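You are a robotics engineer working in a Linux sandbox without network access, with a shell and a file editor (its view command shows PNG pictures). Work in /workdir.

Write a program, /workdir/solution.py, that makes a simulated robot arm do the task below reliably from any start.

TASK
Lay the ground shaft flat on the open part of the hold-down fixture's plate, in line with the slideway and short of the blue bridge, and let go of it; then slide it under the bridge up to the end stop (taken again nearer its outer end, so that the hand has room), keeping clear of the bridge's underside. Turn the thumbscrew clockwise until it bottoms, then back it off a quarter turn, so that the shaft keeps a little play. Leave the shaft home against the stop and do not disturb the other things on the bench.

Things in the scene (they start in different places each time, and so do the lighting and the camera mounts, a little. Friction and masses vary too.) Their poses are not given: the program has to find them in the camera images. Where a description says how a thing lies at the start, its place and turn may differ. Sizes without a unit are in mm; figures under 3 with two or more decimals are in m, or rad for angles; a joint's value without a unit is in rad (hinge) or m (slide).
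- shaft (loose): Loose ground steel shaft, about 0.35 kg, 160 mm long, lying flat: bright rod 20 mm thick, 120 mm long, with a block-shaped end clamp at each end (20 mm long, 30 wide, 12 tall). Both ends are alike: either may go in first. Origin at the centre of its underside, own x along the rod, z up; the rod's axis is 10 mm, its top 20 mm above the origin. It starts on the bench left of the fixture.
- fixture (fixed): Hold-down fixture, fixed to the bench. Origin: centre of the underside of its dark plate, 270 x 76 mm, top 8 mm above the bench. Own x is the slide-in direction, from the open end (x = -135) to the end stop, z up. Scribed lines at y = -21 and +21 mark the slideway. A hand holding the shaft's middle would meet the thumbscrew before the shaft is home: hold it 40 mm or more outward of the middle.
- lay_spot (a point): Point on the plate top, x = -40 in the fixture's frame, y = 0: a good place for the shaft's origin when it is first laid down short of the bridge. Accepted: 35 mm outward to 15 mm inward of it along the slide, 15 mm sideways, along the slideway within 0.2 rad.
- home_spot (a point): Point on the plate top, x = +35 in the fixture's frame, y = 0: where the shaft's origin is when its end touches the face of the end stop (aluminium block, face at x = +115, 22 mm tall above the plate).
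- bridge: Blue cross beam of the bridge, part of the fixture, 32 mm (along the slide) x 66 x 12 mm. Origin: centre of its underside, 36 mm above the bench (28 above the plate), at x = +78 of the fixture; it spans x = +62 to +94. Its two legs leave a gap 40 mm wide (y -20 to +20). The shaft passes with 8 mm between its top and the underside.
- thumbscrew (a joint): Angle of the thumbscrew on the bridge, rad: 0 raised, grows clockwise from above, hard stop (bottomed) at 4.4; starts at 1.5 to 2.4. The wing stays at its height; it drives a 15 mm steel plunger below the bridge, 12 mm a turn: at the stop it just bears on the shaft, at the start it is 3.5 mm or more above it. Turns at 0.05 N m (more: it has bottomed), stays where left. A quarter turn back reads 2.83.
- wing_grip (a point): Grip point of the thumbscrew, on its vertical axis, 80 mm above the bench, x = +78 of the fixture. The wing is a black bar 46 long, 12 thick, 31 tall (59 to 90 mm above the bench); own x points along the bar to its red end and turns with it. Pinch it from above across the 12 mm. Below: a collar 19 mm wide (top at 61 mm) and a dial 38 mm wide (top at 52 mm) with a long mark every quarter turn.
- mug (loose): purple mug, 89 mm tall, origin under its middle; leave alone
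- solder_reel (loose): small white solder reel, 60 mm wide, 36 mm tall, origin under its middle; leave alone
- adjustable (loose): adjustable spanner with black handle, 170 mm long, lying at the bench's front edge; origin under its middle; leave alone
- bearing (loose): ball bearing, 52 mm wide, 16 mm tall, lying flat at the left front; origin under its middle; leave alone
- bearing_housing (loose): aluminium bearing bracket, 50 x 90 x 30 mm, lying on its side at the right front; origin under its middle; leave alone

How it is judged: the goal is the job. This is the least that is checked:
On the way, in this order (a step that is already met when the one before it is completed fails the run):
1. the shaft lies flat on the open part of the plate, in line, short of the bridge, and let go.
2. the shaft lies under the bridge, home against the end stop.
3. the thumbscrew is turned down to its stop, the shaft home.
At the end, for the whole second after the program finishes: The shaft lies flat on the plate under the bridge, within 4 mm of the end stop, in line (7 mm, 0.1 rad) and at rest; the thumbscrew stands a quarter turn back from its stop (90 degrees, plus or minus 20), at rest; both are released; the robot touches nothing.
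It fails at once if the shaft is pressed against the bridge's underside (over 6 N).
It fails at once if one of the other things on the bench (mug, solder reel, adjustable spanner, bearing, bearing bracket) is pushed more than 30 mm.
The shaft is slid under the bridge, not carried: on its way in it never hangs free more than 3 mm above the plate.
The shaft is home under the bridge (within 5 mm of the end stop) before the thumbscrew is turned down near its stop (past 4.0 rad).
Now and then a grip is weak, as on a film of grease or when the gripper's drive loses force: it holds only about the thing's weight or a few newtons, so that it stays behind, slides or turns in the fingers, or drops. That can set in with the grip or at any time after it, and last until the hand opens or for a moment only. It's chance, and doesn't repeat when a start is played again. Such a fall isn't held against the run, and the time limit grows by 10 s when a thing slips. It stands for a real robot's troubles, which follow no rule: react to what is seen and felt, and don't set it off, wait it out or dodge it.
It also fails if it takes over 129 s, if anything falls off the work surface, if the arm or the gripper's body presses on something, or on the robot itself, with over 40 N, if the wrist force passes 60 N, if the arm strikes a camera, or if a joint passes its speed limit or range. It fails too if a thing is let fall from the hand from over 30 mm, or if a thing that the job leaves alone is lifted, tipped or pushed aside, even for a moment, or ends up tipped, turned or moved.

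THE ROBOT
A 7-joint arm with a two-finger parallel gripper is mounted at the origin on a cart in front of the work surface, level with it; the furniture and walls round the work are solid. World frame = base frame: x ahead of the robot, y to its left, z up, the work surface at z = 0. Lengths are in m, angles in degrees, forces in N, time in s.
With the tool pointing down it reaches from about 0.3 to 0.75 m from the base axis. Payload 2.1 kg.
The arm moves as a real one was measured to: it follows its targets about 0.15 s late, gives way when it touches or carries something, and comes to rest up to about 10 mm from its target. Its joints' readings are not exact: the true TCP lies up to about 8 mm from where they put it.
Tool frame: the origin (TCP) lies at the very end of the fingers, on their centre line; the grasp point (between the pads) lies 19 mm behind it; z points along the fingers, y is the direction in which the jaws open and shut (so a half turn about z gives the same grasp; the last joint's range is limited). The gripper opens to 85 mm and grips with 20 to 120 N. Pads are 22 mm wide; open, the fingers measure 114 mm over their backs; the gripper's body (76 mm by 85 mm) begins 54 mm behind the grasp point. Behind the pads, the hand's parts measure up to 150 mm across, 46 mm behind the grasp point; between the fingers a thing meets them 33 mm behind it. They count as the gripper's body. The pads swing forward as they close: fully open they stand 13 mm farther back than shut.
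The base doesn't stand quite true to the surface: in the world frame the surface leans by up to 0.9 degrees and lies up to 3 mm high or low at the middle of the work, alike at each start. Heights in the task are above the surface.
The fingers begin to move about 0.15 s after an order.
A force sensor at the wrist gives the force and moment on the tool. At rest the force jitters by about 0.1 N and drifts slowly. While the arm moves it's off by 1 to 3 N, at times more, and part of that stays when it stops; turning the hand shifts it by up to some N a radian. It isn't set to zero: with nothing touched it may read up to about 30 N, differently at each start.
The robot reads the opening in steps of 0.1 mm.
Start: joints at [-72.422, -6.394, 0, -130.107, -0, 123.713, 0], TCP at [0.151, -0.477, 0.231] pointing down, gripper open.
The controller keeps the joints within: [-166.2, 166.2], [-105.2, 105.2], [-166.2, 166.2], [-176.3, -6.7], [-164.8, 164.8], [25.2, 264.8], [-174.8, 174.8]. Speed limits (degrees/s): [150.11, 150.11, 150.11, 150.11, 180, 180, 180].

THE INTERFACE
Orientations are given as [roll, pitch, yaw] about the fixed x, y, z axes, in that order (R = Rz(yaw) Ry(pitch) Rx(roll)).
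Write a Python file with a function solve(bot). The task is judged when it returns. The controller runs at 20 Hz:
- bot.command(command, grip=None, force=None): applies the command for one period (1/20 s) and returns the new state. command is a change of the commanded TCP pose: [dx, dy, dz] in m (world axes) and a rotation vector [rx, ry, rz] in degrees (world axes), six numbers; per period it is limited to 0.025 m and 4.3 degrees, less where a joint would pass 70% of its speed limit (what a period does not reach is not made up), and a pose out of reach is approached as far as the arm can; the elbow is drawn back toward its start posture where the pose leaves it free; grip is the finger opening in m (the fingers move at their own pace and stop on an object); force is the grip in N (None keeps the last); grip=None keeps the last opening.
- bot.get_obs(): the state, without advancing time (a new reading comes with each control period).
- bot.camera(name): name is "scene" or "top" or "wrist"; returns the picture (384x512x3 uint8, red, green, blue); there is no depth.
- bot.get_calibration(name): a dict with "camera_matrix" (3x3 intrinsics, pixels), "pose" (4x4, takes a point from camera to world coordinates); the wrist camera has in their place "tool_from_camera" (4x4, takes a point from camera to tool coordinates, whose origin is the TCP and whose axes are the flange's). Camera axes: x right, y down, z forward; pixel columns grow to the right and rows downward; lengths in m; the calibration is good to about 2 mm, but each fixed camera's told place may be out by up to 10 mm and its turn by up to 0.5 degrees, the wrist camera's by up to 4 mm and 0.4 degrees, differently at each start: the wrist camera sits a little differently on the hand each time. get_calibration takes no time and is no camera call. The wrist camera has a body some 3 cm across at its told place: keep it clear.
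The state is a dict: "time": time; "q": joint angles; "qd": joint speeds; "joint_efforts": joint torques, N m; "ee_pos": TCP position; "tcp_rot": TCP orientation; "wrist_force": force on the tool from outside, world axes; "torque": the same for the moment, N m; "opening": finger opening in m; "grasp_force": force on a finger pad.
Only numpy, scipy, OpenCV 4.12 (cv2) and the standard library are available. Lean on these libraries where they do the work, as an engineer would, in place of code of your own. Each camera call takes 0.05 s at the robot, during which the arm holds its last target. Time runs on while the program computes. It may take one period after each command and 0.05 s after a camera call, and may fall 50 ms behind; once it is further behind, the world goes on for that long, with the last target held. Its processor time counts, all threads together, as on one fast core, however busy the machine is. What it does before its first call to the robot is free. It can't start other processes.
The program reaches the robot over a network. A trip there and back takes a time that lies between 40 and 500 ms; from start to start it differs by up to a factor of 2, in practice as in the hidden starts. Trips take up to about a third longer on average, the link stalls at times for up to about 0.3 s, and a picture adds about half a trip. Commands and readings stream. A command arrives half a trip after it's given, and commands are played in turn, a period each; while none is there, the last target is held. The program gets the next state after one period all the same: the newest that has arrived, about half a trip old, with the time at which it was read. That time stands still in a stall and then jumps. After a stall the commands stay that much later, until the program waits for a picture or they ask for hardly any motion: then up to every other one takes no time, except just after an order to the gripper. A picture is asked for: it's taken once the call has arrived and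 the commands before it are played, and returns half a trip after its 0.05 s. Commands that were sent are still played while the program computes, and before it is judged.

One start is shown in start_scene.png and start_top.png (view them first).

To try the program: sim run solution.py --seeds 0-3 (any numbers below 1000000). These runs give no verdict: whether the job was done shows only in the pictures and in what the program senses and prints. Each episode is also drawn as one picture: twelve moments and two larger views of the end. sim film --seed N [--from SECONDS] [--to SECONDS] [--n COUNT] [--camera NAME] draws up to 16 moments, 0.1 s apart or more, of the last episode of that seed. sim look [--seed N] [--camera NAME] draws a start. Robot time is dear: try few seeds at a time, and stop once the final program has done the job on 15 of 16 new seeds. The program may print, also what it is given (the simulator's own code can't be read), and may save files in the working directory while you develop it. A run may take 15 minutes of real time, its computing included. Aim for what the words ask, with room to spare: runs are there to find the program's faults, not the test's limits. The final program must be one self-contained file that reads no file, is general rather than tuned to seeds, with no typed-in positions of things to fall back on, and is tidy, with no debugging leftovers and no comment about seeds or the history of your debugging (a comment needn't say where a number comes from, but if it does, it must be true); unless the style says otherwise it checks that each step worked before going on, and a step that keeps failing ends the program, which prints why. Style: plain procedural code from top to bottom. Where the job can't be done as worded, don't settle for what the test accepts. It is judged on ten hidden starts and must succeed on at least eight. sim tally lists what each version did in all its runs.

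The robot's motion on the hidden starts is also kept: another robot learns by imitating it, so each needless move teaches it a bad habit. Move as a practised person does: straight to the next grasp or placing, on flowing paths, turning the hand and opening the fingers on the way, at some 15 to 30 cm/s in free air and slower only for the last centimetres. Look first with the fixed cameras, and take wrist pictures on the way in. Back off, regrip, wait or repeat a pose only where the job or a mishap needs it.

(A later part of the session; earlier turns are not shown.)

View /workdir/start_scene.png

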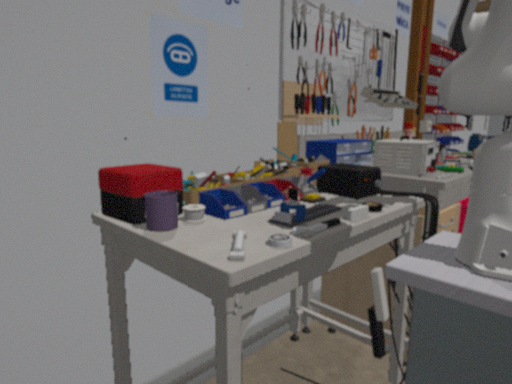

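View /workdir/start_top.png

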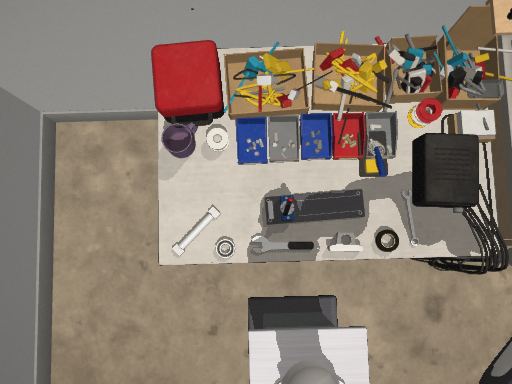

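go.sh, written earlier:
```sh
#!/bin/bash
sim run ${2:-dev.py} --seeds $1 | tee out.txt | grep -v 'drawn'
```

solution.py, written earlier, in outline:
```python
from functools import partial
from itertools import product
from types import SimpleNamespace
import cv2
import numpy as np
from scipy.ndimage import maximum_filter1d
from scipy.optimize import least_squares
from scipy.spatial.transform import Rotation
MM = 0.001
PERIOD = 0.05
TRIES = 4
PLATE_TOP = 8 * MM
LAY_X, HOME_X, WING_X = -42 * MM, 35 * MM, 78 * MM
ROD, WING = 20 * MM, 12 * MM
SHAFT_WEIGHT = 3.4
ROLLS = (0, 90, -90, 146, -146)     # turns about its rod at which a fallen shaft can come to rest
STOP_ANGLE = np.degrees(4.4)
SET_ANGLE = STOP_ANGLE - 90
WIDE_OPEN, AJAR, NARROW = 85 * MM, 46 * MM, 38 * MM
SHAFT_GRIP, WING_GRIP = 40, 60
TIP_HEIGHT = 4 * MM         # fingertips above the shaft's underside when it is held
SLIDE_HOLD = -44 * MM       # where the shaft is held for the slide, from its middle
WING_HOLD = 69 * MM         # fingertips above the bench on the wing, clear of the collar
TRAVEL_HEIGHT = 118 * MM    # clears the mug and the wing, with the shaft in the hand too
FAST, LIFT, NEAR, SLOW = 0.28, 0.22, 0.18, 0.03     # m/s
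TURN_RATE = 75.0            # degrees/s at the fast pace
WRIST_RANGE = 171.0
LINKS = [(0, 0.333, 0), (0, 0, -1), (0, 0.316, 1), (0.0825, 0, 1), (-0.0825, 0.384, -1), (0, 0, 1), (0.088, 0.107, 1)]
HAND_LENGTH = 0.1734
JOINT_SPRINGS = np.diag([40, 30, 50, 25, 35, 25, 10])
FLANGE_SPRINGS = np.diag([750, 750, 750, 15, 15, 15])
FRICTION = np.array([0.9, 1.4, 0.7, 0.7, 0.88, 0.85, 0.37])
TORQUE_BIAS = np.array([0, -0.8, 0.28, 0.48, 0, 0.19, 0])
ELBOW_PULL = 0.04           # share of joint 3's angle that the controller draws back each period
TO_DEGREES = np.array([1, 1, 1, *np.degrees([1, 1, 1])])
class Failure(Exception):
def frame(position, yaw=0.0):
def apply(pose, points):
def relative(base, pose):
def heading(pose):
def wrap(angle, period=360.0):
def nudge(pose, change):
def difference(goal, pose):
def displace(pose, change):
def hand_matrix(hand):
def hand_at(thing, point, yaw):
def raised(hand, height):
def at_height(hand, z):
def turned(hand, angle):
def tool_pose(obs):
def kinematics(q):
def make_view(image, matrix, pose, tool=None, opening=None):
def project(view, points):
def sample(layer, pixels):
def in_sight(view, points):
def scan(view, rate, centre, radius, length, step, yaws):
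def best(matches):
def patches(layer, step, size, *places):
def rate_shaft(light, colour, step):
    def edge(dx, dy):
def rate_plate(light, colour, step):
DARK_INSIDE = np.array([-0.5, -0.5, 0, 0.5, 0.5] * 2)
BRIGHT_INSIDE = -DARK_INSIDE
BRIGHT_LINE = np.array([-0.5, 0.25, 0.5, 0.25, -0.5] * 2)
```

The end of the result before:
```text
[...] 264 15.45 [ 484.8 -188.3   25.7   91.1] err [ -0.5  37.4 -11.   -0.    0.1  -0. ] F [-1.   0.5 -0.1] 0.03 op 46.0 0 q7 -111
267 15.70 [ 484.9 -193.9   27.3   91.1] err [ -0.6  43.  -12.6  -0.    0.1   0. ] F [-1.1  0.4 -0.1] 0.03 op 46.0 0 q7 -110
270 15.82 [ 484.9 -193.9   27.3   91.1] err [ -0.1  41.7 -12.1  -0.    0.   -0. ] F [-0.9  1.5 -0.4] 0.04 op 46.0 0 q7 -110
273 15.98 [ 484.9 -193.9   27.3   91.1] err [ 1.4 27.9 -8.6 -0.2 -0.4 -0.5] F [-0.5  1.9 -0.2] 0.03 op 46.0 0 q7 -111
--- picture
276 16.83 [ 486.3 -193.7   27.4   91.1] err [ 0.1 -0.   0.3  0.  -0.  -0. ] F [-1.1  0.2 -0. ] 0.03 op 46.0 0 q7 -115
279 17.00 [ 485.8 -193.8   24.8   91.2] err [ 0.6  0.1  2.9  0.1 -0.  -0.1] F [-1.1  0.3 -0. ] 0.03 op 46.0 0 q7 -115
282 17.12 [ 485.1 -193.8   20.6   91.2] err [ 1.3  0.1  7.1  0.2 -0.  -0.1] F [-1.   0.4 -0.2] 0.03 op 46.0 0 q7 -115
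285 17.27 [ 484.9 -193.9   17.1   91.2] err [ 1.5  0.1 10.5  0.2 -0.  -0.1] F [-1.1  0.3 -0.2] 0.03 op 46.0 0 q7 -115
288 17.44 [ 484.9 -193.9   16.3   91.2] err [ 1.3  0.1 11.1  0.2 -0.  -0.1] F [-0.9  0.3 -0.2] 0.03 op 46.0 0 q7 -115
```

```bash
cd /workdir && sim run solution.py --seeds 300-303 | grep -v drawn
```

```text
seed 300: ran (33.75 s, 0.5 s of it while the program computed)
  peaks (forces smoothed over 0.04 s; joint_speed as a share of its limit): {'wrist_N': 9.3, 'joint_speed': 0.57}
  printed:
    done: the shaft is home and the thumbscrew stands 89 degrees back from its stop
seed 301: ran (32.81 s, 0.47 s of it while the program computed)
  peaks (forces smoothed over 0.04 s; joint_speed as a share of its limit): {'wrist_N': 14.42, 'joint_speed': 0.55}
  printed:
    done: the shaft is home and the thumbscrew stands 90 degrees back from its stop
seed 302: ran (32.07 s, 0.62 s of it while the program computed)
  peaks (forces smoothed over 0.04 s; joint_speed as a share of its limit): {'wrist_N': 12.38, 'joint_speed': 0.51}
  printed:
    done: the shaft is home and the thumbscrew stands 90 degrees back from its stop
seed 303: ran (33.22 s, 0.47 s of it while the program computed)
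  peaks (forces smoothed over 0.04 s; joint_speed as a share of its limit): {'wrist_N': 6.62, 'joint_speed': 0.53}
  printed:
    done: the shaft is home and the thumbscrew stands 90 degrees back from its stop
4 run
```

```bash
cd /workdir && sim run solution.py --seeds 304-309 | grep -v drawn
```

```text
seed 304: ran (34.78 s, 0.31 s of it while the program computed)
  peaks (forces smoothed over 0.04 s; joint_speed as a share of its limit): {'wrist_N': 8.98, 'joint_speed': 0.4}
  printed:
    done: the shaft is home and the thumbscrew stands 89 degrees back from its stop
seed 305: ran (33.95 s, 1.08 s of it while the program computed)
  peaks (forces smoothed over 0.04 s; joint_speed as a share of its limit): {'wrist_N': 6.68, 'joint_speed': 0.55}
  printed:
    done: the shaft is home and the thumbscrew stands 90 degrees back from its stop
seed 306: ran (34.52 s, 0.49 s of it while the program computed)
  peaks (forces smoothed over 0.04 s; joint_speed as a share of its limit): {'wrist_N': 8.23, 'joint_speed': 0.58}
  printed:
    done: the shaft is home and the thumbscrew stands 89 degrees back from its stop
seed 307: ran (34.69 s, 0.41 s of it while the program computed)
  peaks (forces smoothed over 0.04 s; joint_speed as a share of its limit): {'wrist_N': 12.16, 'joint_speed': 0.4}
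  printed:
    done: the shaft is home and the thumbscrew stands 89 degrees back from its stop
seed 308: ran (46.21 s, 1.35 s of it while the program computed)
  peaks (forces smoothed over 0.04 s; joint_speed as a share of its limit): {'wrist_N': 19.38, 'joint_speed': 0.48}
  printed:
    the shaft is not seen to be home; looking at the slideway
    the shaft is not seen to be home; looking at the slideway
    the shaft is not seen to be home; looking at the slideway
    the shaft is not seen to be home; looking at the slideway
    stopped: the shaft could not be slid home
seed 309: ran (31.2 s, 0.68 s of it while the program computed)
  peaks (forces smoothed over 0.04 s; joint_speed as a share of its limit): {'wrist_N': 13.2, 'joint_speed': 0.41}
  printed:
    done: the shaft is home and the thumbscrew stands 89 degrees back from its stop
6 run
```

```bash
cd /workdir && sim film --seed 308 --from 14 --to 46 --n 16 --camera wrist; cat solution.py wrap.py > dev.py; ./go.sh 308; t=$(grep -o 'tag [0-9]*' out.txt | cut -d' ' -f2); python3 rep.py $t 4 230 520
```

```text
picture: /workdir/pics/part_0_308.png
seed 308: ran (45.66 s, 1.46 s of it while the program computed)
  peaks (forces smoothed over 0.04 s; joint_speed as a share of its limit): {'wrist_N': 19.59, 'joint_speed': 0.48}
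  printed:
    found 0 [0.5019 0.1809 0.0046] 69
    the shaft is not seen to be home; looking at the slideway
    the shaft is not seen to be home; looking at the slideway
    the shaft is not seen to be home; looking at the slideway
    the shaft is not seen to be home; looking at the slideway
    stopped: the shaft could not be slid home
    tag 42682
1 run
0 0 fixture  q=0.95 [486.8 -59.2  -0. ] [-0.  -0.  89.8] moved [-4.2 -1.8 -0. ]
1 69 finger_  q=1.00 [-2.8  1.8 -0.3] [ 0.   0.  -0.1] moved [-2.8  1.8 -0.3]
2 69 shaft_o 0 q=1.00 [501.9 180.9   4.6] [-0.  -0.2 32. ] moved [-2.9  0.4  4.6]
3 172 fixture  q=1.00 [496.9 -44.5   4.9] [ 0.  -0.  89.5] moved [-8.  -1.1  0.3]
3 172 shaft_o 0 q=0.98 [496.  -99.9  64.2] [-0.  -0.4 89.9] moved [-0.4  0.1 -4.4]
4 234 fixture  q=0.72 [496.7 -42.1   4.6] [ 0.  -0.1 89.5] moved [ 2.4  0.2 -0.2]
4 234 shaft_o 0 q=1.00 [496.8 -88.   12.6] [ 0.  -0.1 89.5] moved [-3.9 -0.5  0.1]
5 364 fixture  q=0.71 [496.6 -44.    4.7] [ 0.  -0.1 89.6] moved [-1.9  0.   0.1]
5 364 shaft_o 0 q=1.00 [497.6 -26.2  12.5] [ 0.  -0.1 89.3] moved [12.8 -0.9 -0.2]
6 490 fixture  q=0.71 [496.8 -44.1   5. ] [ 0.  -0.1 89.6] moved [-0.1 -0.1  0.2]
6 490 shaft_o 0 q=1.00 [498.5 -26.2  12.8] [ 0.  -0.1 89.5] moved [12.8 -1.6 -0.2]
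7 616 fixture  q=0.71 [496.8 -44.    5. ] [ 0.  -0.1 89.5] moved [ 0. -0.  0.]
7 616 shaft_o 0 q=1.00 [498.5 -26.2  12.9] [ 0.  -0.2 89.7] moved [12.9 -1.6 -0.2]
8 744 fixture  q=0.71 [496.8 -44.1   4.9] [ 0.  -0.1 89.6] moved [-0.  -0.  -0.1]
8 744 shaft_o 0 q=1.00 [499.1 -26.1  12.7] [ 0.  -0.2 89.4] moved [13.  -2.2 -0.3]
grip 110 7.5 err(tool) [-0.2 -0.1 -1.4  0.1  0.1 -0.1] dF [ 0.4 -0.2 -1.3] op 18.2
free 214 13.7 err(tool) [-1.1  0.1 -4.7 -0.1 -0.2  0. ] dF [ 0.5  0.2 -2.5] op 18.5
grip 266 17.1 err(tool) [ 0.4 -0.1 -0.1  0.   0.   0.1] dF [ 0.1 -0.7 -0.9] op 18.2
free 336 20.6 err(tool) [-4.4  0.2 -0.8 -0.1 -0.5  0.1] dF [ 0.5 -1.7 -1.7] op 18.9
grip 401 24.6 err(tool) [ 1.8  0.4  0.1  0.  -0.  -0.2] dF [ 0.6 -0.2 -1.6] op 18.2
free 464 27.8 err(tool) [-24.2   1.2  -1.2  -0.2  -1.    0. ] dF [ -0.7 -18.5   0.6] op 18.2
grip 526 31.6 err(tool) [ 1.7  0.  -0.7  0.  -0.  -0.2] dF [ 0.7 -0.3 -1.8] op 18.2
free 590 34.8 err(tool) [-24.1   1.1  -1.1  -0.2  -1.   -0. ] dF [  0.1 -10.1  -0.7] op 19.7
grip 653 38.8 err(tool) [ 3.9  0.8  0.1  0.   0.  -0.3] dF [ 0.7 -0.4 -1.9] op 18.2
free 718 42.1 err(tool) [-24.2   1.5  -1.2  -0.2  -1.   -0. ] dF [ -0.6 -19.2   1. ] op 18.2
232 14.54 [ 496.1 -130.5   27.8   89.5] err [ 1.5 33.3 -7.8 -0.1 -0.3 -0.5] F [ 0.6  2.1 -0.1] 0.58 op 46.0 0 q7 -101
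--- picture
236 15.62 [ 496.4 -131.3   28.5   89.5] err [ 0.1  0.1  0.7  0.  -0.  -0. ] F [-0.4 -0.1 -0.1] 0.59 op 46.0 0 q7 -106
240 15.82 [ 496.1 -131.8   23.4   89.5] err [ 0.4  0.6  5.8  0.1 -0.  -0.1] F [-0.3 -0.1 -0.1] 0.58 op 46.0 0 q7 -106
244 16.02 [ 496.  -132.    17.8   89.5] err [ 0.5  0.8 11.4  0.2 -0.  -0.1] F [-0.4 -0.1 -0.1] 0.58 op 46.0 0 q7 -106
248 16.11 [ 496.  -132.    16.4   89.5] err [ 0.5  0.8 12.8  0.2 -0.  -0.1] F [-0.3 -0.1 -0. ] 0.58 op 46.0 0 q7 -106
252 16.32 [ 496.  -132.    16.4   89.5] err [-0.   1.  11.8  0.2  0.1 -0.1] F [-0.  -0.2  0. ] 0.58 op 46.0 0 q7 -106
256 16.62 [ 496.  -132.    16.4   89.5] err [-0.7  0.6  1.9  0.1  0.1 -0.1] F [-0.2 -0.4 -0.1] 0.60 op 46.0 0 q7 -106
260 16.81 [ 496.  -132.    16.4   89.5] err [-0.2  0.4  0.1  0.   0.  -0.1] F [-0.6 -0.3 -0.1] 0.58 op 46.0 0 q7 -106
264 16.91 [ 496.  -132.    16.4   89.5] err [ 0.4  0.2  0.4  0.  -0.  -0. ] F [-0.3 -0.1  0. ] 0.58 op 33.9 0 q7 -106
268 17.16 [ 496.  -132.    16.4   89.5] err [ 0.8  0.1  0.7 -0.  -0.1 -0. ] F [-0.7  0.4  1.1] 0.57 op 18.2 40 q7 -106
272 17.42 [ 496.  -131.9   16.4   89.5] err [ 0.9 -0.1  0.7 -0.  -0.1  0. ] F [-0.7  0.5  1.1] 0.58 op 18.2 40 q7 -106
276 17.61 [ 496.  -129.    16.4   89.5] err [ 0.9 -2.9  0.7 -0.  -0.1  0. ] F [-0.7  0.4  1.1] 0.56 op 18.2 40 q7 -106
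280 17.82 [ 496.1 -120.4   16.3   89.5] err [  0.8 -11.6   0.8  -0.1  -0.1   0. ] F [-0.7  0.3  1.1] 0.57 op 18.2 40 q7 -106
284 17.95 [ 496.1 -108.9   16.2   89.5] err [  0.7 -23.    0.9  -0.1  -0.1   0. ] F [-0.7  0.3  1.3] 0.57 op 18.2 40 q7 -106
288 18.23 [496.2 -97.4  16.1  89.5] err [  0.7 -33.9   1.1  -0.2  -0.    0.1] F [-0.6 -1.3  1.3] 0.59 op 18.2 40 q7 -105
292 18.41 [496.3 -85.9  15.9  89.5] err [  1.1 -39.1   1.2  -0.2  -0.    0.1] F [-0.2 -1.2  0.7] 0.58 op 18.2 40 q7 -104
296 18.62 [496.4 -74.3  15.8  89.5] err [  0.8 -37.4   1.4  -0.1  -0.    0.2] F [-0.2 -2.   0.5] 0.58 op 18.2 40 q7 -103
300 18.82 [496.5 -62.7  15.7  89.5] err [  0.8 -37.7   1.6  -0.1  -0.    0.2] F [-0.3 -1.   0.5] 0.58 op 18.2 40 q7 -101
304 19.00 [496.6 -52.3  15.6  89.5] err [  0.8 -37.7   1.6  -0.1  -0.    0.2] F [-0.4 -1.7  1.3] 0.58 op 18.2 40 q7 -100
308 19.23 [496.6 -46.   15.6  89.5] err [  0.8 -31.    1.7  -0.1  -0.1   0.2] F [ 0.2 -0.6  0.8] 0.58 op 18.2 40 q7 -98
312 19.41 [496.7 -43.7  15.6  89.5] err [  0.8 -25.4   1.7  -0.2  -0.1   0.1] F [-0.3 -6.   1.1] 0.61 op 18.2 40 q7 -97
316 19.60 [496.6 -52.4  16.   89.5] err [  0.8 -16.3   1.3  -0.6  -0.2   0. ] F [ -0.7 -13.3   0.7] 0.64 op 18.2 40 q7 -96
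320 19.79 [496.5 -63.9  16.5  89.5] err [ 0.8 -4.6  0.8 -0.9 -0.2 -0. ] F [ -0.9 -17.6   0.6] 0.69 op 18.2 40 q7 -95
324 19.98 [496.5 -64.9  16.6  89.5] err [ 0.8 -3.6  0.7 -1.1 -0.2 -0.1] F [ -1.  -19.1   0.4] 0.68 op 18.2 40 q7 -95
328 20.18 [496.5 -64.9  16.6  89.5] err [ 0.8 -3.9  0.7 -1.1 -0.2 -0.1] F [ -0.8 -12.4   1. ] 0.67 op 18.2 40 q7 -95
332 20.41 [496.5 -64.9  16.6  89.5] err [ 0.4 -4.4  0.8 -0.7 -0.1 -0.1] F [ 0.1 -1.8 -0.9] 0.55 op 18.2 40 q7 -96
336 20.60 [496.5 -64.9  16.6  89.5] err [ 0.1 -4.3  0.8 -0.5 -0.1 -0.1] F [-0.3 -0.5 -0.3] 0.58 op 21.8 0 q7 -97
340 20.73 [496.5 -64.9  17.   89.5] err [-0.2 -3.   0.2 -0.4  0.   0. ] F [-0.1  0.2 -0.1] 0.58 op 41.5 0 q7 -97
344 20.99 [496.5 -64.9  36.6  89.5] err [ -0.2  -2.6 -19.4  -0.4   0.    0.1] F [-0.1 -0.1 -0.1] 0.56 op 46.0 0 q7 -97
348 21.21 [496.5 -68.5  62.3  89.5] err [ -0.2   1.1 -45.1  -0.4   0.    0.1] F [-0.  -0.3 -0. ] 0.57 op 46.0 0 q7 -97
352 21.42 [496.3 -85.1  64.5  89.5] err [  0.5  17.6 -46.7  -0.4   0.    0.1] F [-0.3 -0.2 -1.1] 0.58 op 46.0 0 q7 -97
356 21.57 [496.3 -92.2  64.5  89.5] err [  2.6  24.4 -34.5  -0.3  -0.1   0. ] F [-0.5  0.2 -1.4] 0.59 op 46.0 0 q7 -97
360 21.82 [496.3 -92.2  64.5  89.5] err [ 3.4 19.9  4.6 -0.3 -0.3  0. ] F [0.8 0.1 1.4] 0.59 op 46.0 0 q7 -97
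--- picture
364 22.75 [494.7 -94.3  65.4  89.6] err [-0.  -0.2  0.3 -0.   0.  -0. ] F [-0.3 -0.1 -0.1] 0.58 op 46.0 0 q7 -100
368 22.98 [495.4 -84.3  50.3  89.6] err [ -0.7 -10.1  15.4  -0.    0.1  -0. ] F [-0.3 -0.1 -0.1] 0.59 op 46.0 0 q7 -100
372 23.18 [496.4 -71.2  29.8  89.6] err [ -1.7 -23.2  35.9  -0.1   0.3  -0. ] F [-0.3 -0.1 -0.1] 0.58 op 46.0 0 q7 -100
376 23.38 [496.4 -70.1  23.4  89.6] err [ -2.1 -22.7  40.9  -0.    0.5   0.2] F [ 0.4 -0.7  0.5] 0.58 op 46.0 0 q7 -100
380 23.57 [496.4 -70.1  18.1  89.6] err [-2.8 -9.5 29.5 -0.   0.4  0.3] F [-0.2  0.7  0.6] 0.58 op 46.0 0 q7 -99
384 23.73 [496.4 -70.1  16.7  89.6] err [-2.3 -0.7 15.7 -0.   0.3  0.3] F [-0.3  0.4 -0.5] 0.58 op 46.0 0 q7 -98
388 23.98 [496.4 -70.1  16.7  89.6] err [-1.3  2.1  5.  -0.   0.1  0.2] F [-0.4 -0.3 -0. ] 0.58 op 46.0 0 q7 -98
392 24.14 [496.4 -70.1  16.7  89.6] err [-0.2  1.9  3.1 -0.1 -0.   0.2] F [-0.1 -0.  -0.1] 0.57 op 46.0 0 q7 -98
396 24.38 [496.4 -70.1  16.7  89.6] err [ 0.3  1.8 -0.  -0.   0.   0.2] F [-0.3 -0.4 -0.2] 0.58 op 45.5 0 q7 -98
400 24.54 [496.4 -70.1  16.7  89.6] err [ 0.8  1.8  0.1 -0.1  0.   0.2] F [-0.2 -0.2 -0.1] 0.59 op 21.4 0 q7 -98
404 24.77 [496.4 -70.1  16.7  89.6] err [ 1.4  1.7  0.3 -0.1 -0.1  0.2] F [-0.8  0.1  1.5] 0.60 op 18.2 41 q7 -98
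408 24.98 [496.5 -68.8  16.6  89.6] err [ 1.4  0.5  0.3 -0.1 -0.1  0.2] F [-0.9  0.1  1.6] 0.59 op 18.2 41 q7 -98
412 25.12 [496.5 -59.6  16.3  89.6] err [ 1.3 -8.7  0.6 -0.1 -0.1  0.2] F [-0.8  0.2  1.4] 0.59 op 18.2 41 q7 -98
416 25.38 [496.6 -48.2  15.9  89.6] err [  1.3 -20.2   1.1  -0.1  -0.1   0.2] F [-0.9  0.2  1.4] 0.60 op 18.2 41 q7 -98
420 25.56 [496.6 -43.3  15.7  89.6] err [  1.2 -25.    1.2  -0.1  -0.1   0.2] F [-0.8  0.2  1.4] 0.60 op 18.2 41 q7 -98
424 25.75 [496.6 -43.2  15.7  89.6] err [  1.3 -24.7   1.2  -0.1  -0.    0.1] F [-1.  -7.1  1.3] 0.65 op 18.2 41 q7 -97
428 25.98 [496.6 -43.2  15.7  89.6] err [  1.  -24.3   1.2  -0.6  -0.1   0. ] F [ -1.  -16.8   0.7] 0.67 op 18.2 40 q7 -96
432 26.13 [496.6 -43.2  15.7  89.6] err [  1.  -24.2   1.2  -0.9  -0.2  -0. ] F [ -1.3 -19.    0.7] 0.68 op 18.2 40 q7 -95
436 26.35 [496.6 -43.2  15.7  89.6] err [  1.  -24.2   1.2  -1.   -0.2  -0. ] F [ -1.1 -18.9   0.8] 0.71 op 18.2 40 q7 -95
440 26.57 [496.6 -43.2  15.7  89.6] err [  1.  -24.2   1.2  -1.   -0.2  -0. ] F [ -1.1 -18.7   0.7] 0.70 op 18.2 40 q7 -95
444 26.72 [496.6 -43.2  15.7  89.6] err [  1.  -24.2   1.2  -1.   -0.2  -0.1] F [ -1.1 -18.7   0.8] 0.70 op 18.2 40 q7 -95
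448 26.98 [496.6 -43.2  15.7  89.6] err [  1.  -24.2   1.2  -1.   -0.2  -0.1] F [ -1.1 -18.7   0.7] 0.70 op 18.2 40 q7 -95
452 27.18 [496.6 -43.2  15.7  89.6] err [  1.  -24.2   1.2  -1.   -0.2  -0. ] F [ -1.1 -18.8   0.8] 0.69 op 18.2 40 q7 -95
456 27.32 [496.6 -43.2  15.7  89.6] err [  1.  -24.2   1.2  -1.   -0.2  -0.1] F [ -1.1 -18.7   0.7] 0.70 op 18.2 40 q7 -95
460 27.57 [496.6 -43.2  15.7  89.6] err [  1.  -24.2   1.2  -1.   -0.2  -0.1] F [ -1.1 -18.7   0.8] 0.69 op 18.2 40 q7 -95
464 27.77 [496.6 -43.2  15.7  89.6] err [  0.8 -20.    0.8  -0.8  -0.2   0.1] F [-0.6 -1.9 -0.6] 0.56 op 26.6 0 q7 -95
468 27.93 [496.6 -43.2  22.1  89.6] err [ 0.9  2.2 -6.8 -0.  -0.   1.4] F [-0.5  1.3 -0.4] 0.59 op 45.9 0 q7 -95
472 28.15 [496.6 -43.7  52.   89.6] err [  0.8   2.5 -36.6  -0.   -0.    1.3] F [-0.3 -0.4  0. ] 0.59 op 46.0 0 q7 -95
476 28.38 [496.5 -64.4  64.7  89.6] err [  1.   22.8 -49.2  -0.   -0.    1.2] F [-0.4 -0.1 -0.3] 0.59 op 46.0 0 q7 -95
480 28.57 [496.3 -91.7  64.7  89.6] err [  4.   49.8 -43.4  -0.1  -0.5   1.2] F [-0.1 -0.7 -1.3] 0.57 op 46.0 0 q7 -95
484 28.73 [496.3 -94.   64.7  89.6] err [  4.7  51.7 -21.5  -0.   -0.4   1. ] F [-0.5  0.6 -0.3] 0.58 op 46.0 0 q7 -95
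488 28.98 [496.3 -94.   64.7  89.6] err [ 1.4 26.1  6.8 -0.2 -0.4  0.1] F [-0.7  0.9  0.1] 0.57 op 46.0 0 q7 -97
--- picture
492 29.93 [496.3 -92.3  59.8  89.7] err [-0.  -3.3  4.6 -0.   0.   0. ] F [-0.3 -0.3 -0.2] 0.58 op 46.0 0 q7 -101
496 30.14 [496.5 -76.8  38.1  89.6] err [ -0.3 -18.9  26.3  -0.    0.1   0.2] F [-0.3 -0.3 -0.2] 0.58 op 46.0 0 q7 -101
500 30.24 [496.6 -70.2  26.5  89.6] err [ -0.3 -25.5  38.   -0.    0.2   0.2] F [-0.3 -0.2 -0.2] 0.59 op 46.0 0 q7 -101
504 30.55 [496.6 -70.2  20.7  89.6] err [ -1.7 -19.6  38.    0.    0.6   0.3] F [-0.  -1.5  1.3] 0.57 op 46.0 0 q7 -100
508 30.69 [496.6 -70.2  17.1  89.6] err [-2.2 -6.4 26.   0.   0.4  0.4] F [-0.2  0.9 -0.6] 0.59 op 46.0 0 q7 -99
512 30.94 [496.6 -70.2  16.9  89.6] err [-1.2  1.9  8.7  0.   0.2  0.3] F [ 0.  -0.3 -0.7] 0.57 op 46.0 0 q7 -98
516 31.12 [496.6 -70.2  16.9  89.6] err [-0.8  1.8  5.2 -0.   0.   0.2] F [-0.1  0.3  0.3] 0.58 op 46.0 0 q7 -98
```

View /workdir/m.png

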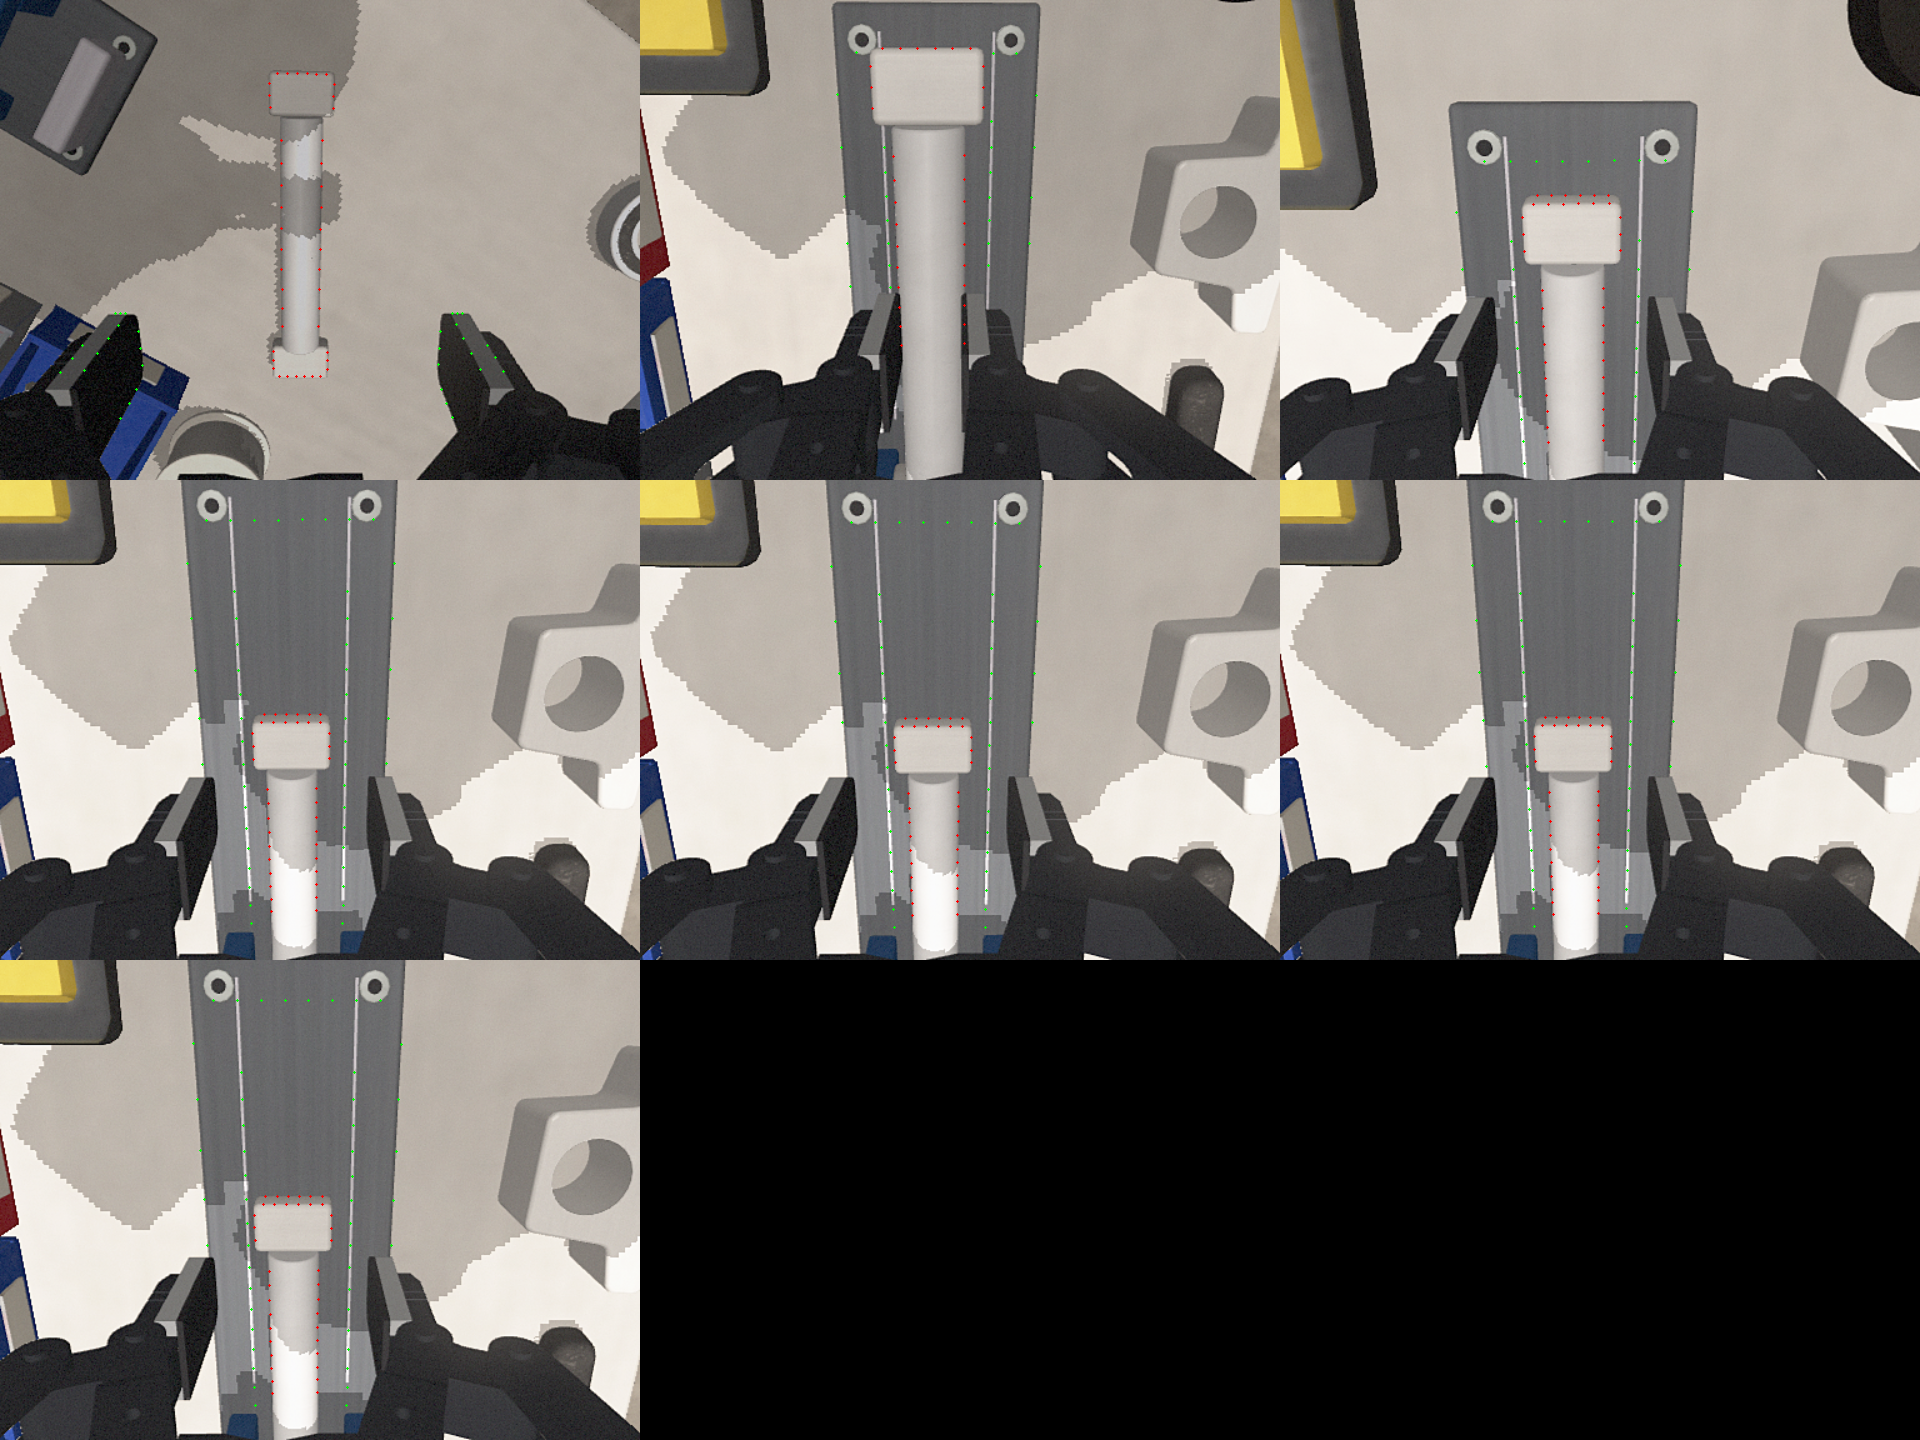

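```bash
cd /workdir && cat > t13.py <<'E'
import pickle
from solution import *
np.set_printoptions(precision=1,suppress=True,linewidth=200)
L,F,I=pickle.load(open('data/r42682.pkl','rb'));v=make_view(I[0][0],*I[0][1])
fx=max((a for a in F if a[0]==0),key=lambda a:a[7])[6]
ps=scan(v,rate_shaft,fx[:3,3]+(0,.3,.01),.22,.16,2.5*MM,np.arange(0,180,3))
im=cv2.resize(I[0][0][...,::-1],None,fx=4,fy=4,interpolation=cv2.INTER_CUBIC)
for i,p in enumerate(ps):
    P,q=fit(v,partial(shaft_outline,STEEL_RIM,(1,-1),0),p@frame((0,0,-.01)),(3,3,.5,.1,.1,2),3)
    print(p[:3,3]*1e3,heading(p),P[:3,3]*1e3,q)
    if i<2: cv2.polylines(im,[np.int32((project(v,apply(p,np.array([[80,10,0],[80,-10,0],[-80,-10,0],[-80,10,0]])*MM))+.5)*4)],True,(0,255*i,255))
cv2.imwrite('m2.png',im[500:1200,500:1500])
# bolts
for k in (5,):
    v=make_view(I[k][0],*I[k][1]);P=max((a for a in F if a[0]==k and a[1][0]=='f'),key=lambda a:a[7])[6]
L,F,I=pickle.load(open('data/r6378.pkl','rb'));out=[]
for k in (3,4,5):
    v=make_view(I[k][0],*I[k][1]);P=max((a for a in F if a[0]==k and a[1][0]=='f'),key=lambda a:a[7])[6]
    x0=-140 if k<5 else 100
    g=np.array([[0,.1*MM,x0*MM],[.1*MM,0,-40*MM],[0,0,.008],[0,0,1]])
    out.append(cv2.warpPerspective(I[k][0][...,::-1].copy(),v.matrix@np.linalg.inv(v.pose)[:3]@P@g,(800,400),flags=cv2.INTER_LINEAR|cv2.WARP_INVERSE_MAP))
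    print(relative(P,v.pose)[:3,3]*1e3)
cv2.imwrite('m3.png',np.vstack(out))
E
python3 t13.py
```

```text
[492.9 176.2  10. ] 33.0 [492.7 179.1  -0.1] 1.0
[499.9 183.8  10. ] 33.0 [492.9 179.5  -0.1] 1.0
[482.4 169.4  10. ] 33.0 [462.1 162.3  -0.1] 0.2971960976381565
[528.4  67.7  10. ] 3.0000000000000004 [528.2  65.6  -0.1] 0.6107708525810348
[341.8  98.3  10. ] 90.0 [340.9 101.5  -0. ] 0.39691637716033223
[341.8  75.8  10. ] 90.0 [340.8  75.4  -0. ] 0.31289663478157836
[-116.7   -0.4  212.9]
[-164.     6.4  165.9]
[ 33.4 -65.  260.1]
```

View /workdir/m3.png

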